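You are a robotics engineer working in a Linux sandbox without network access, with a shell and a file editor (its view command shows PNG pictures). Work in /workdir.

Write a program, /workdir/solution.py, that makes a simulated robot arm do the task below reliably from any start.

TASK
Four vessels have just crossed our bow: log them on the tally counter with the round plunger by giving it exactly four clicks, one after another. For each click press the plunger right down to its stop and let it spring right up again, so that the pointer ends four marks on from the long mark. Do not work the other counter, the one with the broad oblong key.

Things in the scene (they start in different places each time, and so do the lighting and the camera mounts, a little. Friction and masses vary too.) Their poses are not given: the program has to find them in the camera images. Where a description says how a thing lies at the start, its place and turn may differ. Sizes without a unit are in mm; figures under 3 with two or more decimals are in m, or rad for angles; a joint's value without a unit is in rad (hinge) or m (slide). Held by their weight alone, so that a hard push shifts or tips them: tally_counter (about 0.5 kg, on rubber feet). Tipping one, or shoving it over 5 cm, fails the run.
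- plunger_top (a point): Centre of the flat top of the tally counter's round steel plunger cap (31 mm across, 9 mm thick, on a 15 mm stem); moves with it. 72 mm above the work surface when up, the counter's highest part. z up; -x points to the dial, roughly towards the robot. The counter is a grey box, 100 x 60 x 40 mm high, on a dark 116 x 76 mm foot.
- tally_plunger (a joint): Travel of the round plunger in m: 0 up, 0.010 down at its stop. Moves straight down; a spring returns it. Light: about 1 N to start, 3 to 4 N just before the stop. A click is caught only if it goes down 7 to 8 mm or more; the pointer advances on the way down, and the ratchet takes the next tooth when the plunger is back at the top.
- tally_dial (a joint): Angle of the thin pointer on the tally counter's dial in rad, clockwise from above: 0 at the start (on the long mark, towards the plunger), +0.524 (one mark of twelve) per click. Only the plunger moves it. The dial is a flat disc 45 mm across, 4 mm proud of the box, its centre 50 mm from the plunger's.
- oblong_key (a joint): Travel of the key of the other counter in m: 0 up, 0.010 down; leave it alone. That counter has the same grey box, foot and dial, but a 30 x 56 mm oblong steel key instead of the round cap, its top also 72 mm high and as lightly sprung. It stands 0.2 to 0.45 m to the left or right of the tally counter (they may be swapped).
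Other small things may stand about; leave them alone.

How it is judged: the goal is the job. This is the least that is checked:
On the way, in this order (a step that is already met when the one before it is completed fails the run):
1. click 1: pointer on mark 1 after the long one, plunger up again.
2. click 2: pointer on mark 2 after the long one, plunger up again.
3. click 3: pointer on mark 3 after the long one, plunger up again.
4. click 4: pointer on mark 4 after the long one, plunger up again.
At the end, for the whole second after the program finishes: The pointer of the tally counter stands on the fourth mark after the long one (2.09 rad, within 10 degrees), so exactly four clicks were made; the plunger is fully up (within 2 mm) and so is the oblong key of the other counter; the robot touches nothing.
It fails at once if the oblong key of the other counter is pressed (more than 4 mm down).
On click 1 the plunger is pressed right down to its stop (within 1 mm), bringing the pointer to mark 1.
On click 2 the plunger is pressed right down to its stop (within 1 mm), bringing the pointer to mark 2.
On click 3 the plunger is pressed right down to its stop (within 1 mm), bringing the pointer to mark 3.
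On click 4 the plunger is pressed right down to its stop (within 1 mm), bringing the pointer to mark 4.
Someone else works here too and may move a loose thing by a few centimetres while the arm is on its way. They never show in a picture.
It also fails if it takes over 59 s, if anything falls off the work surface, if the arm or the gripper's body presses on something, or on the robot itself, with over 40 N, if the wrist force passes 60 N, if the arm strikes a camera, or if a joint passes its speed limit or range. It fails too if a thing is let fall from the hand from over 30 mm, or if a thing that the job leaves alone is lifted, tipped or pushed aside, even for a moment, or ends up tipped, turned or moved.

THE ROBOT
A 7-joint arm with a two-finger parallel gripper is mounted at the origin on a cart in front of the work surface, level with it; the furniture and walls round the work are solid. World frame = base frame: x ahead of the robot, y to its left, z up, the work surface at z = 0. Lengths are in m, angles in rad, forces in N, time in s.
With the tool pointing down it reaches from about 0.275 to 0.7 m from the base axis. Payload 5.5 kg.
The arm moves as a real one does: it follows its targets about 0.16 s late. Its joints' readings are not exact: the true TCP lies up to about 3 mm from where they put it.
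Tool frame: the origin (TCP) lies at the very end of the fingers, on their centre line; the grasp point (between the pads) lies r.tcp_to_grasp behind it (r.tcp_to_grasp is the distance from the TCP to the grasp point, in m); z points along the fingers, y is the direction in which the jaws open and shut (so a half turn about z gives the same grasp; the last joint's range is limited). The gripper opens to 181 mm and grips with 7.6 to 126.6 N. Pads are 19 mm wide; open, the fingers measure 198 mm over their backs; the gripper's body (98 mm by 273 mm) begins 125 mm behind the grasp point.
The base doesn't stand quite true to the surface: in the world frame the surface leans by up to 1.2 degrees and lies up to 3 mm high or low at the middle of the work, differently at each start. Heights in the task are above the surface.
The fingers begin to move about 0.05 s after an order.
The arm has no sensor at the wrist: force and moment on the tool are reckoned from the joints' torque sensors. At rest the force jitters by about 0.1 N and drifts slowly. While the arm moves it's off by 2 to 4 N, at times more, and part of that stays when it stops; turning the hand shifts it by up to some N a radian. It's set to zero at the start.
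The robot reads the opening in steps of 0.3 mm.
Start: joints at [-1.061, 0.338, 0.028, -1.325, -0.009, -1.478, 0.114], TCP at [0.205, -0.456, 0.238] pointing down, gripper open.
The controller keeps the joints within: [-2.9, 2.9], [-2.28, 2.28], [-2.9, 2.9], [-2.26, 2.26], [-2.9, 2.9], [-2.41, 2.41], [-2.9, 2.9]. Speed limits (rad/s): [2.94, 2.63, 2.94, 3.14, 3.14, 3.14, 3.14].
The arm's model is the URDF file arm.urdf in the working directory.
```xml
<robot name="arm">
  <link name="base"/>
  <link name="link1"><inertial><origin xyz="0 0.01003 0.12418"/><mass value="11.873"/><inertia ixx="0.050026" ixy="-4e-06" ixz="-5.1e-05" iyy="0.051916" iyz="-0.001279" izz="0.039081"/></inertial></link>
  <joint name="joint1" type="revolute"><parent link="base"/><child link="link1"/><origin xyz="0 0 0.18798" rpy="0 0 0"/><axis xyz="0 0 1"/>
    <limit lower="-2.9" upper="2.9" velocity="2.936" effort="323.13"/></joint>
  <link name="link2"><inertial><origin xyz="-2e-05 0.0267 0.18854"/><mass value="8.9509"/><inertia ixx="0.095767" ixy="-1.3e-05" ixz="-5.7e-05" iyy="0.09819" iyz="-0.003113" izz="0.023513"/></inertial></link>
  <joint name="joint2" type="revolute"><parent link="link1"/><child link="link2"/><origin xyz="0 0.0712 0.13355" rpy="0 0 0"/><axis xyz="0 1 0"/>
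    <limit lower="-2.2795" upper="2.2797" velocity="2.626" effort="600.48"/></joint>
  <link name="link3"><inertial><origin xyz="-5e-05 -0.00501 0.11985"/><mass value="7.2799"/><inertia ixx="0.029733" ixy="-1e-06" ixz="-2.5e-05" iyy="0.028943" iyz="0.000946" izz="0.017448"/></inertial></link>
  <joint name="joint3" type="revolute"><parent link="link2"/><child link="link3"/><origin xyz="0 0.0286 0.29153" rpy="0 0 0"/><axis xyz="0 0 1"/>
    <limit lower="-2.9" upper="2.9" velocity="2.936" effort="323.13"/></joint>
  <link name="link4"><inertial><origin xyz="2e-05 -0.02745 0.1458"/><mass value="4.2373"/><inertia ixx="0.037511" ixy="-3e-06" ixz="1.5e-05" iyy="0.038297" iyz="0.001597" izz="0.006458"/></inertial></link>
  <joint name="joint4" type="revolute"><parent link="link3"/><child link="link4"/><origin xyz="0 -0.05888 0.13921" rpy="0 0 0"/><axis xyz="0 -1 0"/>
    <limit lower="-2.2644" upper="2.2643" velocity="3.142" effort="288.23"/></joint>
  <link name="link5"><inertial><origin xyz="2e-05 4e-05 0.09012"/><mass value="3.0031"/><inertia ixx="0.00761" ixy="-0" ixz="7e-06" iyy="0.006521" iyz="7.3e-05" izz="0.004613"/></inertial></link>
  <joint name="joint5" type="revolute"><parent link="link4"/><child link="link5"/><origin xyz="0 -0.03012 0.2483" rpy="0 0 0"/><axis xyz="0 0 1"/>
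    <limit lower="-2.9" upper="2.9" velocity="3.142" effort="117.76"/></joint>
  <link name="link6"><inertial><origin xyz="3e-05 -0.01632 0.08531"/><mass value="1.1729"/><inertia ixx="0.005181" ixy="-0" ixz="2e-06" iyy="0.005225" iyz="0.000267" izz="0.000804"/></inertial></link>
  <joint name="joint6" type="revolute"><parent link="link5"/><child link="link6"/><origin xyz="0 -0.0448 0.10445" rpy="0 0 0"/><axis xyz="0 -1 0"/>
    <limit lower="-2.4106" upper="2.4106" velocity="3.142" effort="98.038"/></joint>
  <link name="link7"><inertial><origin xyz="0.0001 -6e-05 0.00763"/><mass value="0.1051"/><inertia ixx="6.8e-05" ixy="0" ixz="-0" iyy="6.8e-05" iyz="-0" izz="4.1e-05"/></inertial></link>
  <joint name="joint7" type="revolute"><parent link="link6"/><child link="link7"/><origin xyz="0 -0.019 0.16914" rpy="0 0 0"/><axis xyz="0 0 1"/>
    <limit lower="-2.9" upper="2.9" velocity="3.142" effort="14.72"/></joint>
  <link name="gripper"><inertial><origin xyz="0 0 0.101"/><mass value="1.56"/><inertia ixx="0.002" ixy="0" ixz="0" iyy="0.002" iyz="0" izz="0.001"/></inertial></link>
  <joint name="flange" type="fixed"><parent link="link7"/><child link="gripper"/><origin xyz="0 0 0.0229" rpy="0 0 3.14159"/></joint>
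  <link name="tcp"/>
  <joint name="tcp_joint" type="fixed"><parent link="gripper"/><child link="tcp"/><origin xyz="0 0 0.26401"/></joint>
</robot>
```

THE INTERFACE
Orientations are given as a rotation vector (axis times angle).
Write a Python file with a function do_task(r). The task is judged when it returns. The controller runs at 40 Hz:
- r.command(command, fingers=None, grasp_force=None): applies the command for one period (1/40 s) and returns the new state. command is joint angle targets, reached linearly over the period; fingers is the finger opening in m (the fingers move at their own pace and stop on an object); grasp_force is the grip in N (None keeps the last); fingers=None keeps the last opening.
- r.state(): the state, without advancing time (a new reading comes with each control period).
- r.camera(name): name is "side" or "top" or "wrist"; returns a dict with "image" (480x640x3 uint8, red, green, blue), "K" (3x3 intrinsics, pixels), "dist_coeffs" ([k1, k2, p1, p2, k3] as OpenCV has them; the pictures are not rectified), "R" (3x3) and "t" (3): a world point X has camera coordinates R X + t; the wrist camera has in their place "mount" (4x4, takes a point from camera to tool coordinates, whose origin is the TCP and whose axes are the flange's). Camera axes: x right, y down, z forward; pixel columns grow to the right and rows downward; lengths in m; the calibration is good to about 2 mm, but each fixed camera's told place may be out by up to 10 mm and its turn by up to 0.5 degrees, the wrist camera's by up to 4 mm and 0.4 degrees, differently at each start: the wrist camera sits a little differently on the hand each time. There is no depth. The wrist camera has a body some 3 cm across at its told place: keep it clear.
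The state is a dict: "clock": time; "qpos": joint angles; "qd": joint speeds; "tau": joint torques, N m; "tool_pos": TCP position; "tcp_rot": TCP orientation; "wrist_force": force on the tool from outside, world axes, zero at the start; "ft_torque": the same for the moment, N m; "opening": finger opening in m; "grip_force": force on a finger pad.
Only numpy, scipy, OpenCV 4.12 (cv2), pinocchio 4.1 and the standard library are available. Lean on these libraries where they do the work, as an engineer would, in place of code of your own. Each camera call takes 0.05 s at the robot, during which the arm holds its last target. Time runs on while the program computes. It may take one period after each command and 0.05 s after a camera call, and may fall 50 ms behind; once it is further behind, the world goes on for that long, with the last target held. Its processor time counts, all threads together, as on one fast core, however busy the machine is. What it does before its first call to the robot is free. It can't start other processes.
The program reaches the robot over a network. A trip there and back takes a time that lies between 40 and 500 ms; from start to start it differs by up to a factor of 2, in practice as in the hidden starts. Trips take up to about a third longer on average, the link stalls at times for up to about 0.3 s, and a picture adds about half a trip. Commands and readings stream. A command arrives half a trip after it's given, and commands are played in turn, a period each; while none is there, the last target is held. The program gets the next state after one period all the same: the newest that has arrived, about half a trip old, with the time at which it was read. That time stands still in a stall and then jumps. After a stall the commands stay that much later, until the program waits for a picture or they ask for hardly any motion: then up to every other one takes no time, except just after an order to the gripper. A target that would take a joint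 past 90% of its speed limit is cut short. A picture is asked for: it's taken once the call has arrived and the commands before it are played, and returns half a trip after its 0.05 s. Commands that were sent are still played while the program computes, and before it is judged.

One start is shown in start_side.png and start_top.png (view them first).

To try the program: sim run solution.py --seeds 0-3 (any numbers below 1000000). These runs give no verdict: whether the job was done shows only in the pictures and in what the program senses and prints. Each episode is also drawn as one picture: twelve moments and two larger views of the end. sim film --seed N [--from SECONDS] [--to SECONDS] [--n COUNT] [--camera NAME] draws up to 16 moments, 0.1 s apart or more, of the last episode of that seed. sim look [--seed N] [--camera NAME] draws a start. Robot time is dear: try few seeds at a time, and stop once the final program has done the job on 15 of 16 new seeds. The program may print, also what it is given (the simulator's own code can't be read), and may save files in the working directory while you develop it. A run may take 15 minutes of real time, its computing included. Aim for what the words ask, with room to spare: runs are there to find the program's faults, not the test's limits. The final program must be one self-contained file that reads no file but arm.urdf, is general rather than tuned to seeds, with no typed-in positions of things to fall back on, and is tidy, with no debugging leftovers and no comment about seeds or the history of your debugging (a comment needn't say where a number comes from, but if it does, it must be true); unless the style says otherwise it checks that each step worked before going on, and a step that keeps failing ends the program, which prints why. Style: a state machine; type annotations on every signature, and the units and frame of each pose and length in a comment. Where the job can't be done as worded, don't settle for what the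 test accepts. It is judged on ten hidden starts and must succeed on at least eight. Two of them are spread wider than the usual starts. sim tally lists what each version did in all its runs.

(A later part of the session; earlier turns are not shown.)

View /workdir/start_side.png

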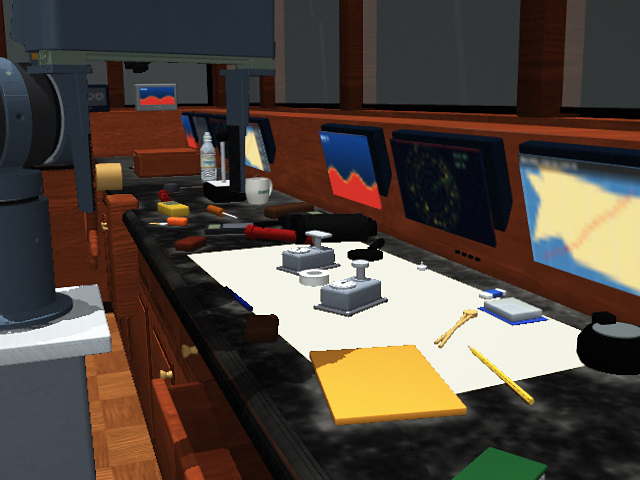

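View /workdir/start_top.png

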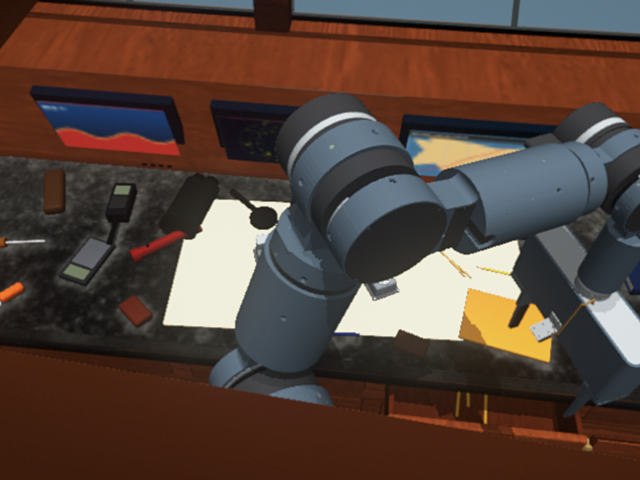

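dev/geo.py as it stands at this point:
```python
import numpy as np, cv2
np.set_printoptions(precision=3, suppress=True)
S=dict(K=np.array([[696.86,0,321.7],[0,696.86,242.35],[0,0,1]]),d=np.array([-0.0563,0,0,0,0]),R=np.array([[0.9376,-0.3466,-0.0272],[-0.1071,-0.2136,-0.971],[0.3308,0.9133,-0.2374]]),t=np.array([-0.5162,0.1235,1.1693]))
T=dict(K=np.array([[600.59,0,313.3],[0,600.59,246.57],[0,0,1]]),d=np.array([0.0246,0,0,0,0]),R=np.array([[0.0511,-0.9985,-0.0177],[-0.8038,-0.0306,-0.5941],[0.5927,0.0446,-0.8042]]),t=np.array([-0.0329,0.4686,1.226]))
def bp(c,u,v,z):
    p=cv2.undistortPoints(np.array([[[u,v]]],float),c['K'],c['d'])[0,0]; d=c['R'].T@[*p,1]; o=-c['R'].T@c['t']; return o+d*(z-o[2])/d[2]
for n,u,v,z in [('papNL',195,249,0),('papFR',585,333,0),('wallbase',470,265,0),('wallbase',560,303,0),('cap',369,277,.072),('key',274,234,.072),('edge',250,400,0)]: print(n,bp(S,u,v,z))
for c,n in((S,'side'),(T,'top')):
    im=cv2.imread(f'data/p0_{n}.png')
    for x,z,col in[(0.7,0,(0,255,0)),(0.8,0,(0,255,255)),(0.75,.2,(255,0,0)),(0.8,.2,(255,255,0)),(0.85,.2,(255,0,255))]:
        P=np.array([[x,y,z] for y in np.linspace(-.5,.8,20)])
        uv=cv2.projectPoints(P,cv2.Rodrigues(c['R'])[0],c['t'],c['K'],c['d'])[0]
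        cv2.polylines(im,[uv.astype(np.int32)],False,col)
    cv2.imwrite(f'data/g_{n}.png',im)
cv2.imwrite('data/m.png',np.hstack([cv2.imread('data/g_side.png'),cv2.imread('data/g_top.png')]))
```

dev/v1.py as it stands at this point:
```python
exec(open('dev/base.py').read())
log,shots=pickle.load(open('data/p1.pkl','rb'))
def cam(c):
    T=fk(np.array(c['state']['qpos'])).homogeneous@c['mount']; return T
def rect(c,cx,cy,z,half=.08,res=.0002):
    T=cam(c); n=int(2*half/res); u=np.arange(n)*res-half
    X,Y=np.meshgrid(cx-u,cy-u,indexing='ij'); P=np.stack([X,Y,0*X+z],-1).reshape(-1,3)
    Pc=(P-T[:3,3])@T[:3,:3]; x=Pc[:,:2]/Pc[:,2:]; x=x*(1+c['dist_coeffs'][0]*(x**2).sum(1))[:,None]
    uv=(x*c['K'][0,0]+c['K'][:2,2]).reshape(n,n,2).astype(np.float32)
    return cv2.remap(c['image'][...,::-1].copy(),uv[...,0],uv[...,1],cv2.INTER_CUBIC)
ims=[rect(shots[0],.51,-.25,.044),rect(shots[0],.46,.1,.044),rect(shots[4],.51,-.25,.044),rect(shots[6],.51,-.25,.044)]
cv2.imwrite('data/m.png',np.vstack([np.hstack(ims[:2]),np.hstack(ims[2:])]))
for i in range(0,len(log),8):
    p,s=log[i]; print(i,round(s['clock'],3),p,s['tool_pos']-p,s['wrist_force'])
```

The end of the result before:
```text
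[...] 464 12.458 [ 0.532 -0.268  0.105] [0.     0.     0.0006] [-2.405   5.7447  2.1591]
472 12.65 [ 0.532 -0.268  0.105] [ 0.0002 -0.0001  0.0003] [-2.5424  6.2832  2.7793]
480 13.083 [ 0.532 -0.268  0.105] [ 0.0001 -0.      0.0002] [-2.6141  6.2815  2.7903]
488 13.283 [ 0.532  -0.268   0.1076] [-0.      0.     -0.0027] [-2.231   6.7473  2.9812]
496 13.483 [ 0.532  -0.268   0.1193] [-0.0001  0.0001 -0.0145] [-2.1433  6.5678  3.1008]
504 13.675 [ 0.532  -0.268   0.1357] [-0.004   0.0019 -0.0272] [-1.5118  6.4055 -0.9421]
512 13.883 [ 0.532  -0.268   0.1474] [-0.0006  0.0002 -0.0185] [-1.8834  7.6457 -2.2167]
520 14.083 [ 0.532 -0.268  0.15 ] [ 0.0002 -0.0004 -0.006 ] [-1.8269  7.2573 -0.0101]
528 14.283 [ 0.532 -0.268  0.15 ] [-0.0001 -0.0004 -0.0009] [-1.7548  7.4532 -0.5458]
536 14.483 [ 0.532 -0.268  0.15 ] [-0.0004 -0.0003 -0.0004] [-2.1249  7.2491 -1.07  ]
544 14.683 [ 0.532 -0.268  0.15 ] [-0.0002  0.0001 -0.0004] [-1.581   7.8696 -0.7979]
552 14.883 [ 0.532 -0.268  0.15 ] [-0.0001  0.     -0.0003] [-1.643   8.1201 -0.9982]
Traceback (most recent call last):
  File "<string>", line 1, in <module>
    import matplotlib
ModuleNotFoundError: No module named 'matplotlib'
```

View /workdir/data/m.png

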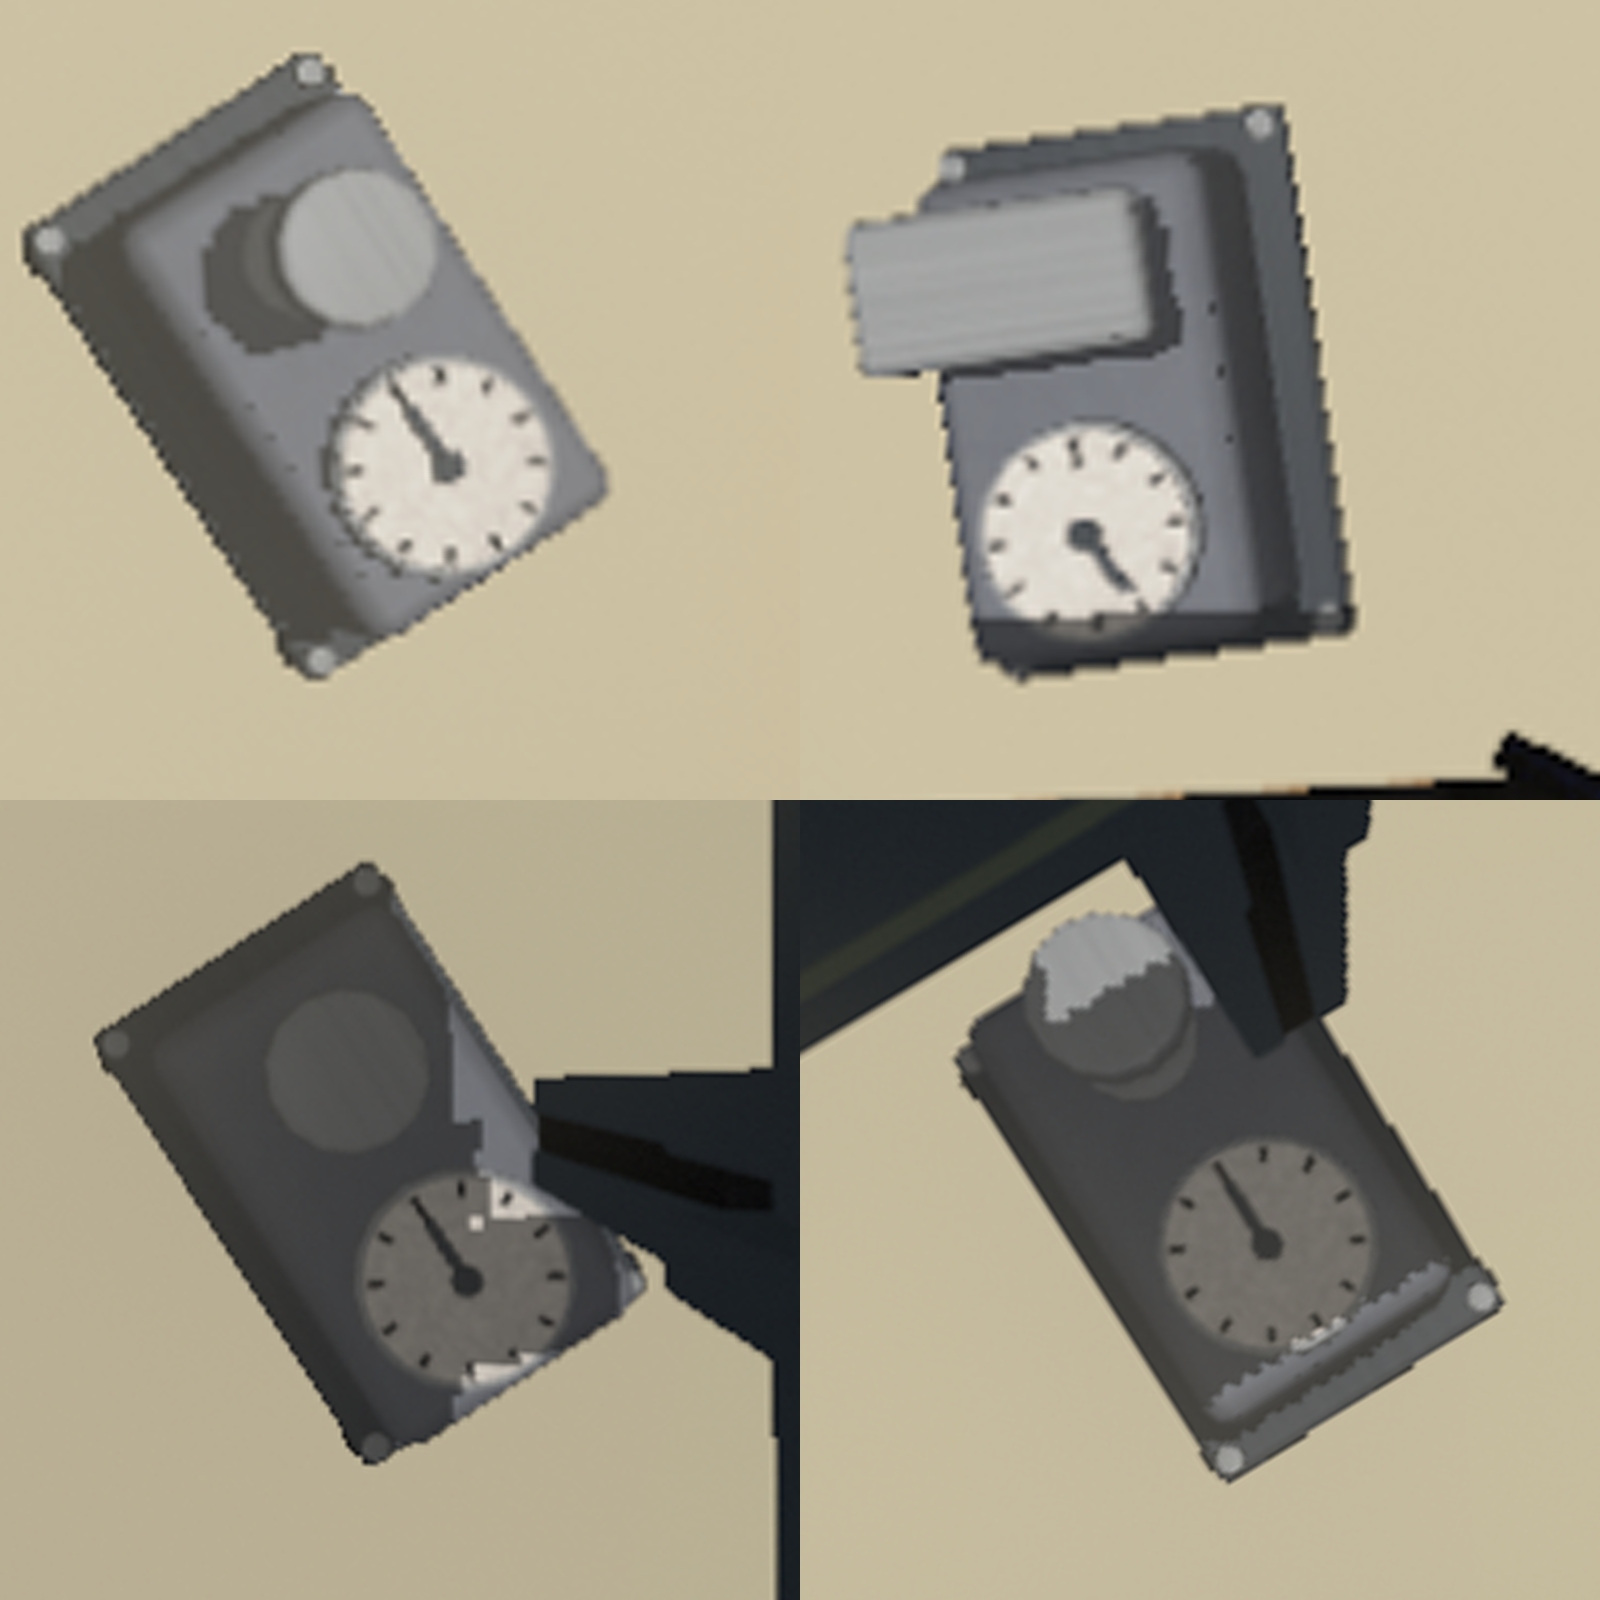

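```bash
cd /workdir; cat > dev/v2.py <<'E'
exec(open('dev/base.py').read())
log,shots=pickle.load(open('data/p1.pkl','rb'))
def cam(c): return fk(np.array(c['state']['qpos'])).homogeneous@c['mount']
def ray(c,u,v):
    T=cam(c); p=cv2.undistortPoints(np.array([[[u,v]]],float),c['K'],c['dist_coeffs'])[0,0]; d=T[:3,:3]@[*p,1]; return T[:3,3],d/np.linalg.norm(d)
A_=np.zeros((3,3));b=np.zeros(3)
for i,u,v in [(0,458.5,154),(1,896-640,244.5),(3,944.5-640,696-480),(4,302.5,1183.5-960),(6,322.5,1739.5-1440)]:
    o,d=ray(shots[i],u,v); P=np.eye(3)-np.outer(d,d); A_+=P;b+=P@o; print(o+d*(.072-o[2])/d[2])
print(np.linalg.solve(A_,b))
for i in range(236,420,4):
    p,s=log[i]; print(i,round(s['clock'],3),round(p[2],4),s['qpos'],s['qd'][[1,3,5]],s['tau'][[1,3,5]])
E
python3 dev/v2.py
```

```text
[ 0.5397 -0.2314  0.072 ]
[ 0.5402 -0.2311  0.072 ]
[ 0.5368 -0.2359  0.072 ]
[ 0.5371 -0.2352  0.072 ]
[ 0.5441 -0.2371  0.072 ]
[ 0.5396 -0.2341  0.074 ]
236 6.1 0.15 [-0.3927  0.6031  0.0281 -1.1636 -0.0162 -1.3748 -0.3667] [0.0026 0.0009 0.0005] [-41.6329  46.1452   4.7677]
240 6.417 0.1498 [-0.393   0.6035  0.0281 -1.1635 -0.0162 -1.3748 -0.3667] [ 0.0002  0.0001 -0.0003] [-41.1378  46.3026   4.8959]
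244 6.517 0.1482 [-0.393   0.6035  0.0281 -1.1635 -0.0162 -1.3748 -0.3667] [ 0.     -0.0002 -0.0001] [-41.0801  46.1699   4.891 ]
248 6.617 0.1441 [-0.393   0.6035  0.0281 -1.1635 -0.0162 -1.3744 -0.3667] [0.0013 0.0002 0.0104] [-40.0119  42.715    5.0626]
252 6.717 0.1376 [-0.393   0.6039  0.0281 -1.1635 -0.0163 -1.3719 -0.3667] [0.007  0.0001 0.0437] [-37.717   27.3508   5.3534]
256 6.817 0.1296 [-0.393   0.6051  0.0281 -1.1638 -0.0163 -1.3648 -0.3667] [ 0.0174 -0.0288  0.101 ] [-35.0232  -5.746    5.1976]
260 6.917 0.1213 [-0.3931  0.6076  0.0281 -1.1739 -0.0165 -1.3521 -0.3667] [ 0.0335 -0.1584  0.1488] [-33.2788  -2.4561   4.987 ]
264 7.017 0.1139 [-0.3932  0.6118  0.0281 -1.191  -0.0166 -1.3352 -0.3667] [ 0.0486 -0.1715  0.1858] [-36.0782   2.211    4.4757]
268 7.108 0.1086 [-0.3933  0.6165  0.0281 -1.2063 -0.0167 -1.3174 -0.3667] [ 0.0543 -0.16    0.1971] [-40.0473   3.5454   4.7664]
272 7.217 0.1057 [-0.3934  0.6222  0.0281 -1.2223 -0.017  -1.2971 -0.3667] [ 0.0494 -0.1324  0.1699] [-44.7764   5.2722   4.4511]
276 7.317 0.105 [-0.3934  0.6266  0.0281 -1.2336 -0.0171 -1.2822 -0.3667] [ 0.0369 -0.0942  0.1292] [-46.5716   5.6781   4.56  ]
280 7.417 0.105 [-0.3935  0.6295  0.0281 -1.2413 -0.0173 -1.2717 -0.3667] [ 0.021  -0.0576  0.0785] [-47.8662   6.162    4.3868]
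284 7.517 0.105 [-0.3935  0.6309  0.0281 -1.2451 -0.0173 -1.2663 -0.3667] [ 0.0065 -0.0208  0.032 ] [-47.0672   5.9416   4.6116]
288 7.617 0.105 [-0.3935  0.6311  0.0281 -1.2463 -0.0174 -1.2643 -0.3667] [ 0.0001 -0.0053  0.0105] [-44.809    4.6505   4.7037]
292 7.717 0.105 [-0.3935  0.6311  0.0281 -1.2466 -0.0174 -1.2637 -0.3667] [-0.0001 -0.003   0.0037] [-44.4575   3.9701   4.6311]
296 7.817 0.105 [-0.3935  0.6311  0.0281 -1.2468 -0.0174 -1.2635 -0.3667] [ 0.0003 -0.0012  0.0006] [-43.9007   3.9082   4.6042]
300 7.917 0.105 [-0.3935  0.6311  0.0281 -1.247  -0.0174 -1.2634 -0.3666] [-0.0002 -0.0019  0.0001] [-43.4084   3.8872   4.6059]
304 8.233 0.105 [-0.3935  0.6311  0.0281 -1.2471 -0.0174 -1.2634 -0.366 ] [-0.0007 -0.0004  0.0004] [-41.417    3.6346   4.5312]
308 8.325 0.1051 [-0.3935  0.6311  0.0281 -1.2471 -0.0174 -1.2634 -0.3654] [ 0.0001 -0.0003  0.    ] [-40.8325   3.5711   4.4601]
312 8.425 0.1056 [-0.3935  0.6311  0.0281 -1.2471 -0.0174 -1.2634 -0.3654] [ 0.0001  0.0004 -0.0012] [-40.3935   3.6808   4.415 ]
316 8.533 0.1064 [-0.3935  0.6311  0.0281 -1.2471 -0.0174 -1.2634 -0.3654] [ 0.0001 -0.0002  0.0005] [-41.1048   4.8415   3.929 ]
320 8.625 0.1078 [-0.3935  0.6311  0.0281 -1.2471 -0.0174 -1.2634 -0.3756] [-0.0004 -0.0009 -0.    ] [-43.7278   8.0279   2.6109]
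324 8.733 0.1097 [-0.3935  0.6311  0.0281 -1.2471 -0.0174 -1.2634 -0.4007] [ 0.0008  0.0001 -0.0008] [-51.6444  16.3042  -1.115 ]
328 8.825 0.1121 [-0.3935  0.6311  0.0281 -1.2471 -0.0174 -1.2634 -0.4332] [-0.0001 -0.0004 -0.0003] [-58.8076  24.0293  -4.4238]
332 8.933 0.115 [-0.3935  0.6311  0.0281 -1.2471 -0.0174 -1.2666 -0.49  ] [-0.0005 -0.0007 -0.0459] [-72.2577  37.6067  -4.4152]
336 9.033 0.1182 [-0.3935  0.6311  0.0281 -1.2469 -0.0174 -1.2716 -0.5617] [ 0.0001  0.0153 -0.0576] [-87.7826  50.6103  -4.4598]
340 9.125 0.1218 [-0.3935  0.6311  0.0281 -1.2434 -0.0174 -1.2773 -0.6428] [ 0.      0.0516 -0.0656] [-102.7323   46.859    -4.722 ]
344 9.233 0.1256 [-0.3935  0.6309  0.0281 -1.2375 -0.0174 -1.2851 -0.7553] [-0.0091  0.0561 -0.0774] [-116.5123   46.4072   -4.6281]
348 9.333 0.1294 [-0.3935  0.6292  0.0281 -1.2318 -0.0174 -1.2929 -0.8667] [-0.022   0.0595 -0.0832] [-112.5976   47.6291   -4.2615]
352 9.425 0.1332 [-0.3935  0.627   0.0281 -1.2261 -0.0174 -1.3008 -0.9785] [-0.0254  0.0661 -0.0895] [-110.8926   48.02     -4.2292]
356 9.533 0.1368 [-0.3935  0.6243  0.0281 -1.2187 -0.0174 -1.3107 -1.1185] [-0.0247  0.07   -0.0932] [-108.8092   47.4117   -4.1496]
360 9.633 0.14 [-0.3935  0.6219  0.0281 -1.2116 -0.0174 -1.32   -1.2497] [-0.0233  0.0699 -0.0928] [-108.0673   47.226    -3.9965]
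364 9.725 0.1429 [-0.3935  0.6199  0.0281 -1.2052 -0.0174 -1.3284 -1.3674] [-0.0212  0.0698 -0.0902] [-107.6941   46.973    -4.0365]
368 9.833 0.1453 [-0.3935  0.6177  0.0281 -1.1979 -0.0174 -1.3378 -1.4988] [-0.0192  0.0648 -0.083 ] [-107.9503   47.5963   -3.6773]
372 9.933 0.1472 [-0.3935  0.6159  0.0281 -1.1917 -0.0174 -1.3457 -1.6086] [-0.0168  0.0583 -0.075 ] [-108.1421   47.9882   -3.4924]
376 10.033 0.1486 [-0.3935  0.6144  0.0281 -1.1863 -0.0174 -1.3525 -1.7042] [-0.0132  0.0499 -0.0628] [-107.6812   47.2302   -3.7792]
380 10.125 0.1494 [-0.3935  0.6133  0.0281 -1.1821 -0.0174 -1.3578 -1.7773] [-0.0108  0.0408 -0.0519] [-106.8045   46.6726   -3.7614]
384 10.233 0.1499 [-0.3935  0.6123  0.0281 -1.1782 -0.0174 -1.3627 -1.8444] [-0.0073  0.0311 -0.0389] [-107.6737   46.7892   -3.9593]
388 10.333 0.15 [-0.3935  0.6117  0.0281 -1.1756 -0.0174 -1.3658 -1.8877] [-0.0042  0.0213 -0.0266] [-107.3042   46.8211   -3.7568]
392 10.425 0.15 [-0.3935  0.6111  0.0281 -1.1736 -0.0174 -1.3684 -1.9132] [-0.0119  0.0329 -0.0366] [-115.8353   49.9599   -3.818 ]
396 10.533 0.15 [-0.3935  0.6088  0.0281 -1.1693 -0.0174 -1.3714 -1.9289] [-0.028   0.0378 -0.0186] [-110.1653   46.5153   -3.5415]
400 10.633 0.15 [-0.3935  0.6061  0.0281 -1.1665 -0.0174 -1.3728 -1.9345] [-0.0229  0.0179 -0.0105] [-103.8462   46.3214   -3.7045]
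404 10.733 0.15 [-0.3935  0.6045  0.0281 -1.1653 -0.0174 -1.3736 -1.9364] [-0.0094  0.0087 -0.0059] [-103.6433   46.9415   -3.7546]
408 10.833 0.15 [-0.3935  0.604   0.0281 -1.1646 -0.0174 -1.374  -1.9371] [-0.0022  0.0049 -0.0029] [-106.0616   47.0846   -3.8176]
412 10.933 0.15 [-0.3935  0.6039  0.0281 -1.1642 -0.0174 -1.3743 -1.9373] [ 0.0001  0.0037 -0.0023] [-107.7724   47.2038   -3.8306]
416 11.258 0.15 [-0.3935  0.6036  0.0281 -1.1636 -0.0174 -1.3747 -1.9375] [-0.0004  0.0003 -0.0005] [-107.6366   47.2843   -3.8376]
```

```bash
cd /workdir; cat >> dev/geo.py <<'E'
def tri(a,b):
    A=np.zeros((3,3));B=np.zeros(3)
    for c,(u,v) in((S,a),(T,b)):
        o=-c['R'].T@c['t']; d=bp(c,u,v,0)-o; d/=np.linalg.norm(d); P=np.eye(3)-np.outer(d,d); A+=P;B+=P@o
    return np.linalg.solve(A,B)
print('screen corners',tri((398,131),(192,98)),tri((328,122),(10,95)),tri((340,185),(29,141)),tri((527,150),(389,106)))
E
python3 dev/geo.py | tail -1
cat dev/base.py > dev/probe2.py; cat >> dev/probe2.py <<'E'
def do_task(r):
    a=A(r); a.f=0.0; x,y=0.5396,-0.2341; yaw=np.arctan2(y,x)-2.7
    a.move([0.45,-0.05,0.28],0,2.5)
    a.move([x,y,0.13],yaw,2.5); a.hold(.5); a.shot()
    for v in (0.004,0.008):
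        a.move([x,y,0.088],yaw,1); a.hold(.5); a.shot()
        f0=a.s['wrist_force'][2]; print('start',len(a.log))
        while a.p[2]>0.052 and a.s['wrist_force'][2]-f0<8:
            a.p[2]-=v/40; a.q=ik(a.p,yaw,a.q); a.step()
        a.hold(1.0 if v<.005 else .3)
        a.move([x,y,0.095],yaw,1); a.hold(.8); a.shot()
    a.save('p2')
    cv2.imwrite('/workdir/data/m.png',np.vstack([np.hstack([c['image'][...,::-1] for c in (a.shots[:3]+a.shots[4:])[i:i+2]]) for i in range(0,4,2)]))
E
sim run dev/probe2.py --seeds 1; python3 -c "
import pickle,numpy as np
np.set_printoptions(precision=2, suppress=True, linewidth=150)
log,_=pickle.load(open('data/p2.pkl','rb'))
for i in range(270,len(log),5):
    p,s=log[i]; print(i,round(s['clock'],2),round(p[2]*1e3,1),(s['tool_pos']-[p[0],p[1],0])*1e3,s['wrist_force'])
"
```

View /workdir/data/m.png

```text
screen corners [0.876 0.324 0.239] [0.876 0.807 0.234] [0.928 0.859 0.024] [ 0.871 -0.189  0.237]
seed 1: ran (26.59 s, 0.06 s of it while the program computed)
  peaks (forces smoothed over 0.04 s; joint_speed as a share of its limit): {'wrist_N': 36.81, 'joint_speed': 0.66}
  printed:
    start 282
    start 735
seed 1 drawn, picture: /workdir/pics/film_3_1.png
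1 run
270 6.96 88.0 [ 0.1   0.   88.39] [-2.59  4.17  1.2 ]
275 7.08 88.0 [ 0.22 -0.04 88.25] [-2.45  3.84  1.16]
280 7.21 88.0 [ 0.16 -0.02 88.17] [-2.66  3.71  1.22]
285 7.56 87.6 [ 0.08  0.01 88.11] [-2.82  3.7   1.27]
290 7.67 87.1 [ 0.05  0.02 88.09] [-2.72  3.71  1.31]
295 7.81 86.6 [ 0.2  -0.02 87.9 ] [-2.43  3.65  1.9 ]
300 7.93 86.1 [ 0.05  0.04 87.13] [-2.63  3.13  1.49]
305 8.04 85.6 [-0.03  0.08 86.54] [-2.2   2.69  2.09]
310 8.18 85.1 [ 0.01  0.07 86.07] [-2.05  3.    2.39]
315 8.31 84.6 [ 0.04  0.07 85.64] [-2.47  2.91  2.34]
320 8.43 84.1 [ 0.04  0.08 85.18] [-2.84  2.89  2.21]
325 8.56 83.6 [ 0.04  0.1  84.64] [-3.    2.93  2.48]
330 8.68 83.1 [ 0.03  0.1  84.14] [-3.18  2.89  2.46]
335 8.81 82.6 [ 0.04  0.12 83.64] [-3.31  3.3   2.53]
340 8.93 82.1 [ 0.05  0.12 83.14] [-3.68  3.06  2.56]
345 9.06 81.6 [ 0.05  0.13 82.64] [-3.53  3.16  2.36]
350 9.18 81.1 [ 0.05  0.14 82.17] [-3.42  2.49  2.59]
355 9.31 80.6 [-0.03 -0.19 81.7 ] [-3.66  3.44  2.31]
360 9.43 80.1 [-0.03 -0.18 81.25] [-3.84  3.11  2.14]
365 9.56 79.6 [-0.02 -0.17 80.72] [-3.5   3.13  2.51]
370 9.68 79.1 [-0.02 -0.16 80.22] [-3.32  3.25  2.72]
375 9.8 78.6 [-0.02 -0.15 79.75] [-4.21  3.19  3.03]
380 9.93 78.1 [-0.02 -0.15 79.22] [-4.48  3.2   2.59]
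385 10.05 77.6 [-0.02 -0.13 78.75] [-4.26  2.96  2.49]
390 10.18 77.1 [-0.01 -0.12 78.21] [-3.74  2.8   2.63]
395 10.31 76.6 [-0.01 -0.11 77.71] [-3.79  2.68  2.24]
400 10.43 76.1 [-0.01 -0.11 77.24] [-3.77  2.56  2.57]
405 10.56 75.6 [-0.   -0.09 76.71] [-3.57  3.01  2.54]
410 10.68 75.1 [-0.   -0.08 76.21] [-3.43  2.77  2.27]
415 10.81 74.6 [ 0.   -0.07 75.7 ] [-3.04  2.51  2.31]
420 10.93 74.1 [ 0.01 -0.07 75.21] [-2.8   2.68  2.05]
425 11.06 73.6 [ 0.01 -0.05 74.7 ] [-2.48  3.18  2.01]
430 11.18 73.1 [ 0.01 -0.04 74.2 ] [-2.51  2.99  1.89]
435 11.3 72.6 [ 0.01 -0.04 73.74] [-2.67  2.29  1.49]
440 11.43 72.1 [-0.09 -0.26 73.2 ] [-2.58  2.34  1.61]
445 11.56 71.6 [-0.12 -0.32 72.7 ] [-2.28  2.37  1.76]
450 11.68 71.1 [-0.11 -0.31 72.2 ] [-2.42  1.94  1.35]
455 11.8 70.6 [-0.11 -0.3  71.73] [-2.71  1.97  0.92]
460 11.93 70.1 [-0.11 -0.3  71.22] [-2.71  1.48  1.94]
465 12.06 69.6 [-0.1  -0.29 70.74] [-2.8   1.15  2.26]
470 12.18 69.1 [-0.11 -0.28 70.22] [-2.76  0.95  2.  ]
475 12.31 68.6 [-0.11 -0.27 69.7 ] [-3.09  1.05  2.72]
480 12.43 68.1 [-0.12 -0.26 69.2 ] [-3.6  0.6  3.1]
485 12.54 67.6 [-0.11 -0.26 68.78] [-3.78  0.94  4.03]
490 12.68 67.1 [-0.11 -0.25 68.27] [-4.16  1.55  4.92]
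495 12.8 66.6 [-0.12 -0.24 67.75] [-4.84  1.34  4.69]
500 12.93 66.1 [-0.12 -0.23 67.19] [-4.56  1.38  4.56]
505 13.05 65.6 [-0.12 -0.23 66.72] [-4.67  0.91  4.96]
510 13.18 65.1 [-0.13 -0.22 66.22] [-5.09  0.59  4.85]
515 13.31 64.6 [-0.13 -0.21 65.69] [-5.06  0.93  5.09]
520 13.43 64.1 [-0.13 -0.2  65.18] [-4.94  0.81  5.51]
525 13.56 63.6 [-0.13 -0.2  64.68] [-4.83  0.95  5.53]
530 13.68 63.1 [-0.13 -0.19 64.22] [-4.99  0.8   5.45]
535 13.81 62.6 [-0.13 -0.18 63.68] [-4.89  1.04  4.88]
540 13.93 62.1 [-0.13 -0.17 63.18] [-5.47  1.32  4.32]
545 14.04 61.6 [-0.13 -0.17 62.75] [-5.51  1.23  4.71]
550 14.18 61.1 [-0.13 -0.16 62.21] [-5.68  1.35  4.86]
555 14.31 60.6 [-0.13 -0.15 61.68] [-6.    1.3   4.91]
560 14.43 60.1 [-0.13 -0.16 61.25] [-7.22  1.24  9.95]
565 14.56 60.1 [-0.08 -0.19 61.1 ] [-8.63  1.92 15.55]
570 14.68 60.1 [-0.05 -0.21 60.97] [-9.52  2.44 20.47]
575 14.81 60.1 [-0.04 -0.22 60.94] [-9.79  2.49 21.47]
580 14.93 60.1 [-0.04 -0.22 60.93] [-9.96  2.68 21.86]
585 15.05 60.1 [-0.04 -0.22 60.93] [-10.     2.69  21.86]
590 15.18 60.1 [-0.04 -0.22 60.93] [-9.96  2.59 21.89]
595 15.31 60.1 [-0.04 -0.22 60.93] [-9.93  2.63 21.89]
600 15.43 60.1 [-0.04 -0.22 60.93] [-9.9   2.59 21.94]
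605 15.53 60.7 [-0.04 -0.22 60.93] [-9.91  2.59 21.82]
610 15.68 63.7 [-0.04 -0.22 60.93] [-9.95  2.59 21.85]
615 15.8 69.7 [-0.04 -0.22 60.93] [-9.94  2.56 21.79]
620 15.93 77.5 [-0.04 -0.22 60.93] [-10.05   2.61  21.77]
625 16.06 85.4 [-1.47  0.36 61.38] [1.26 0.51 4.54]
630 16.18 91.4 [-4.86  1.32 66.42] [-4.58  2.45 -0.01]
635 16.31 94.4 [-2.38  0.28 77.71] [-4.18  3.64 -0.9 ]
640 16.43 95.0 [-0.63 -0.46 87.  ] [-3.95  0.99  0.33]
645 16.56 95.0 [-0.19 -0.72 92.66] [-4.64  2.75 -0.33]
650 16.67 95.0 [-0.27 -0.65 94.16] [-5.23  3.18  0.28]
655 16.81 95.0 [-0.31 -0.26 94.5 ] [-5.4   2.64  0.19]
660 16.93 95.0 [-0.26 -0.23 94.62] [-5.35  2.79  0.12]
665 17.06 95.0 [-0.12  0.11 94.63] [-5.2   2.76  0.52]
670 17.18 95.0 [-0.09  0.16 94.65] [-5.34  2.76  0.47]
675 17.52 95.0 [ 0.1   0.09 95.22] [-5.02  2.55  0.33]
680 17.65 94.7 [ 0.1   0.09 95.21] [-5.1   2.57  0.27]
685 17.77 93.9 [ 0.1   0.09 95.21] [-5.08  2.65  0.31]
690 17.9 92.5 [ 0.1   0.1  95.21] [-5.07  2.68  0.26]
695 18.02 90.8 [ 0.1   0.09 95.21] [-5.08  2.68  0.31]
700 18.14 89.4 [ 0.87 -0.15 95.21] [-4.62  1.87  0.88]
705 18.27 88.4 [ 3.38 -0.95 95.22] [-4.22  1.47  1.58]
710 18.4 88.0 [ 2.69 -0.68 93.36] [-4.71  1.58  2.05]
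715 18.52 88.0 [ 1.17 -0.14 90.36] [-5.22  1.97  1.5 ]
720 18.63 88.0 [ 0.58  0.07 88.85] [-4.44  1.79  1.12]
725 18.77 88.0 [ 0.35  0.15 88.31] [-4.05  1.41  0.95]
730 18.9 88.0 [ 0.27  0.18 88.22] [-3.98  1.17  1.2 ]
735 19.23 87.8 [ 0.17  0.21 88.13] [-3.92  0.84  1.21]
740 19.35 86.8 [ 0.16  0.22 88.12] [-3.83  0.92  1.19]
745 19.48 85.8 [ 0.23  0.2  87.81] [-3.78  0.33  1.42]
750 19.6 84.8 [ 0.06  0.28 86.74] [-4.11  0.58  1.25]
755 19.73 83.8 [ 0.02  0.31 85.68] [-5.03  0.65  1.13]
760 19.86 82.8 [ 0.08  0.31 84.81] [-4.85  0.04  0.51]
765 19.98 81.8 [ 0.11  0.32 83.88] [-4.78  0.33  0.86]
770 20.11 80.8 [ 0.12  0.34 82.88] [-4.92  0.36  0.26]
775 20.23 79.8 [ 0.13  0.35 81.88] [-5.33  0.48  0.28]
780 20.35 78.8 [ 0.13  0.37 80.94] [-5.16  0.8  -0.31]
785 20.48 77.8 [ 0.14  0.39 79.88] [-4.61  0.59 -0.44]
790 20.6 76.8 [ 0.15  0.41 78.94] [-4.36  0.2   0.37]
795 20.73 75.8 [ 0.15  0.43 77.87] [-4.71 -0.2   1.27]
800 20.86 74.8 [ 0.16  0.45 76.87] [-4.74 -0.45  0.62]
805 20.98 73.8 [ 0.16  0.47 75.87] [-4.38 -0.11  0.99]
810 21.11 72.8 [ 0.17  0.49 74.87] [-4.38 -0.66  0.8 ]
815 21.23 71.8 [ 0.17  0.51 73.87] [-3.65 -0.39  0.59]
820 21.36 70.8 [ 0.18  0.53 72.86] [-4.11  0.01  0.62]
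825 21.48 69.8 [ 0.18  0.55 71.93] [-4.36  0.41  1.19]
830 21.6 68.8 [ 0.19  0.56 70.95] [-3.72  0.5   2.32]
835 21.73 67.8 [ 0.19  0.58 69.9 ] [-4.46  0.54  2.38]
840 21.85 66.8 [ 0.18  0.59 69.  ] [-4.34  1.07  3.68]
845 21.98 65.8 [ 0.18  0.6  67.97] [-5.45  0.34  2.82]
850 22.11 64.8 [ 0.17  0.62 66.95] [-5.13  0.35  3.42]
855 22.23 63.8 [ 0.13  0.5  65.94] [-4.36  2.28  3.43]
860 22.35 62.8 [ 0.13  0.52 65.  ] [-4.68  2.28  3.98]
865 22.48 61.8 [ 0.09  0.39 63.96] [-4.26  3.85  4.14]
870 22.59 60.8 [ 0.1   0.39 63.09] [-4.99  4.36  4.96]
875 22.73 59.8 [ 0.09  0.41 61.96] [-4.96  4.29  4.65]
880 22.86 59.0 [ 0.07  0.27 61.09] [-4.79  7.98 16.21]
885 22.98 59.0 [ 0.18  0.2  60.81] [-7.48  9.93 27.4 ]
890 23.11 59.0 [ 0.24  0.17 60.61] [-9.27 11.4  35.81]
895 23.23 59.3 [ 0.27  0.16 60.56] [-9.64 11.61 37.39]
900 23.35 61.8 [ 0.27  0.17 60.55] [-9.76 11.64 37.82]
905 23.48 67.5 [ 0.27  0.16 60.55] [-9.76 11.66 37.83]
910 23.61 75.3 [ 0.21  0.18 60.56] [-7.9  11.04 37.26]
915 23.73 83.6 [-0.93  0.52 61.33] [2.13 2.64 5.93]
920 23.86 90.3 [-5.    1.24 65.99] [-2.24  2.01 -0.11]
925 23.98 94.0 [-3.15  0.39 76.29] [-3.49  3.98 -1.  ]
930 24.11 95.0 [-0.77 -0.59 87.34] [-4.87  2.1  -1.33]
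935 24.23 95.0 [-0.28 -0.85 92.72] [-4.86  3.21  0.04]
940 24.36 95.0 [-0.4  -0.85 94.25] [-5.31  3.18 -0.19]
945 24.47 95.0 [-0.54 -0.81 94.48] [-5.41  3.26 -0.48]
950 24.61 95.0 [-0.5  -0.83 94.64] [-4.95  3.46 -0.46]
955 24.73 95.0 [-0.45 -0.84 94.7 ] [-5.01  3.52 -0.44]
960 24.86 95.0 [-0.43 -0.85 94.73] [-4.99  3.2  -0.25]
```

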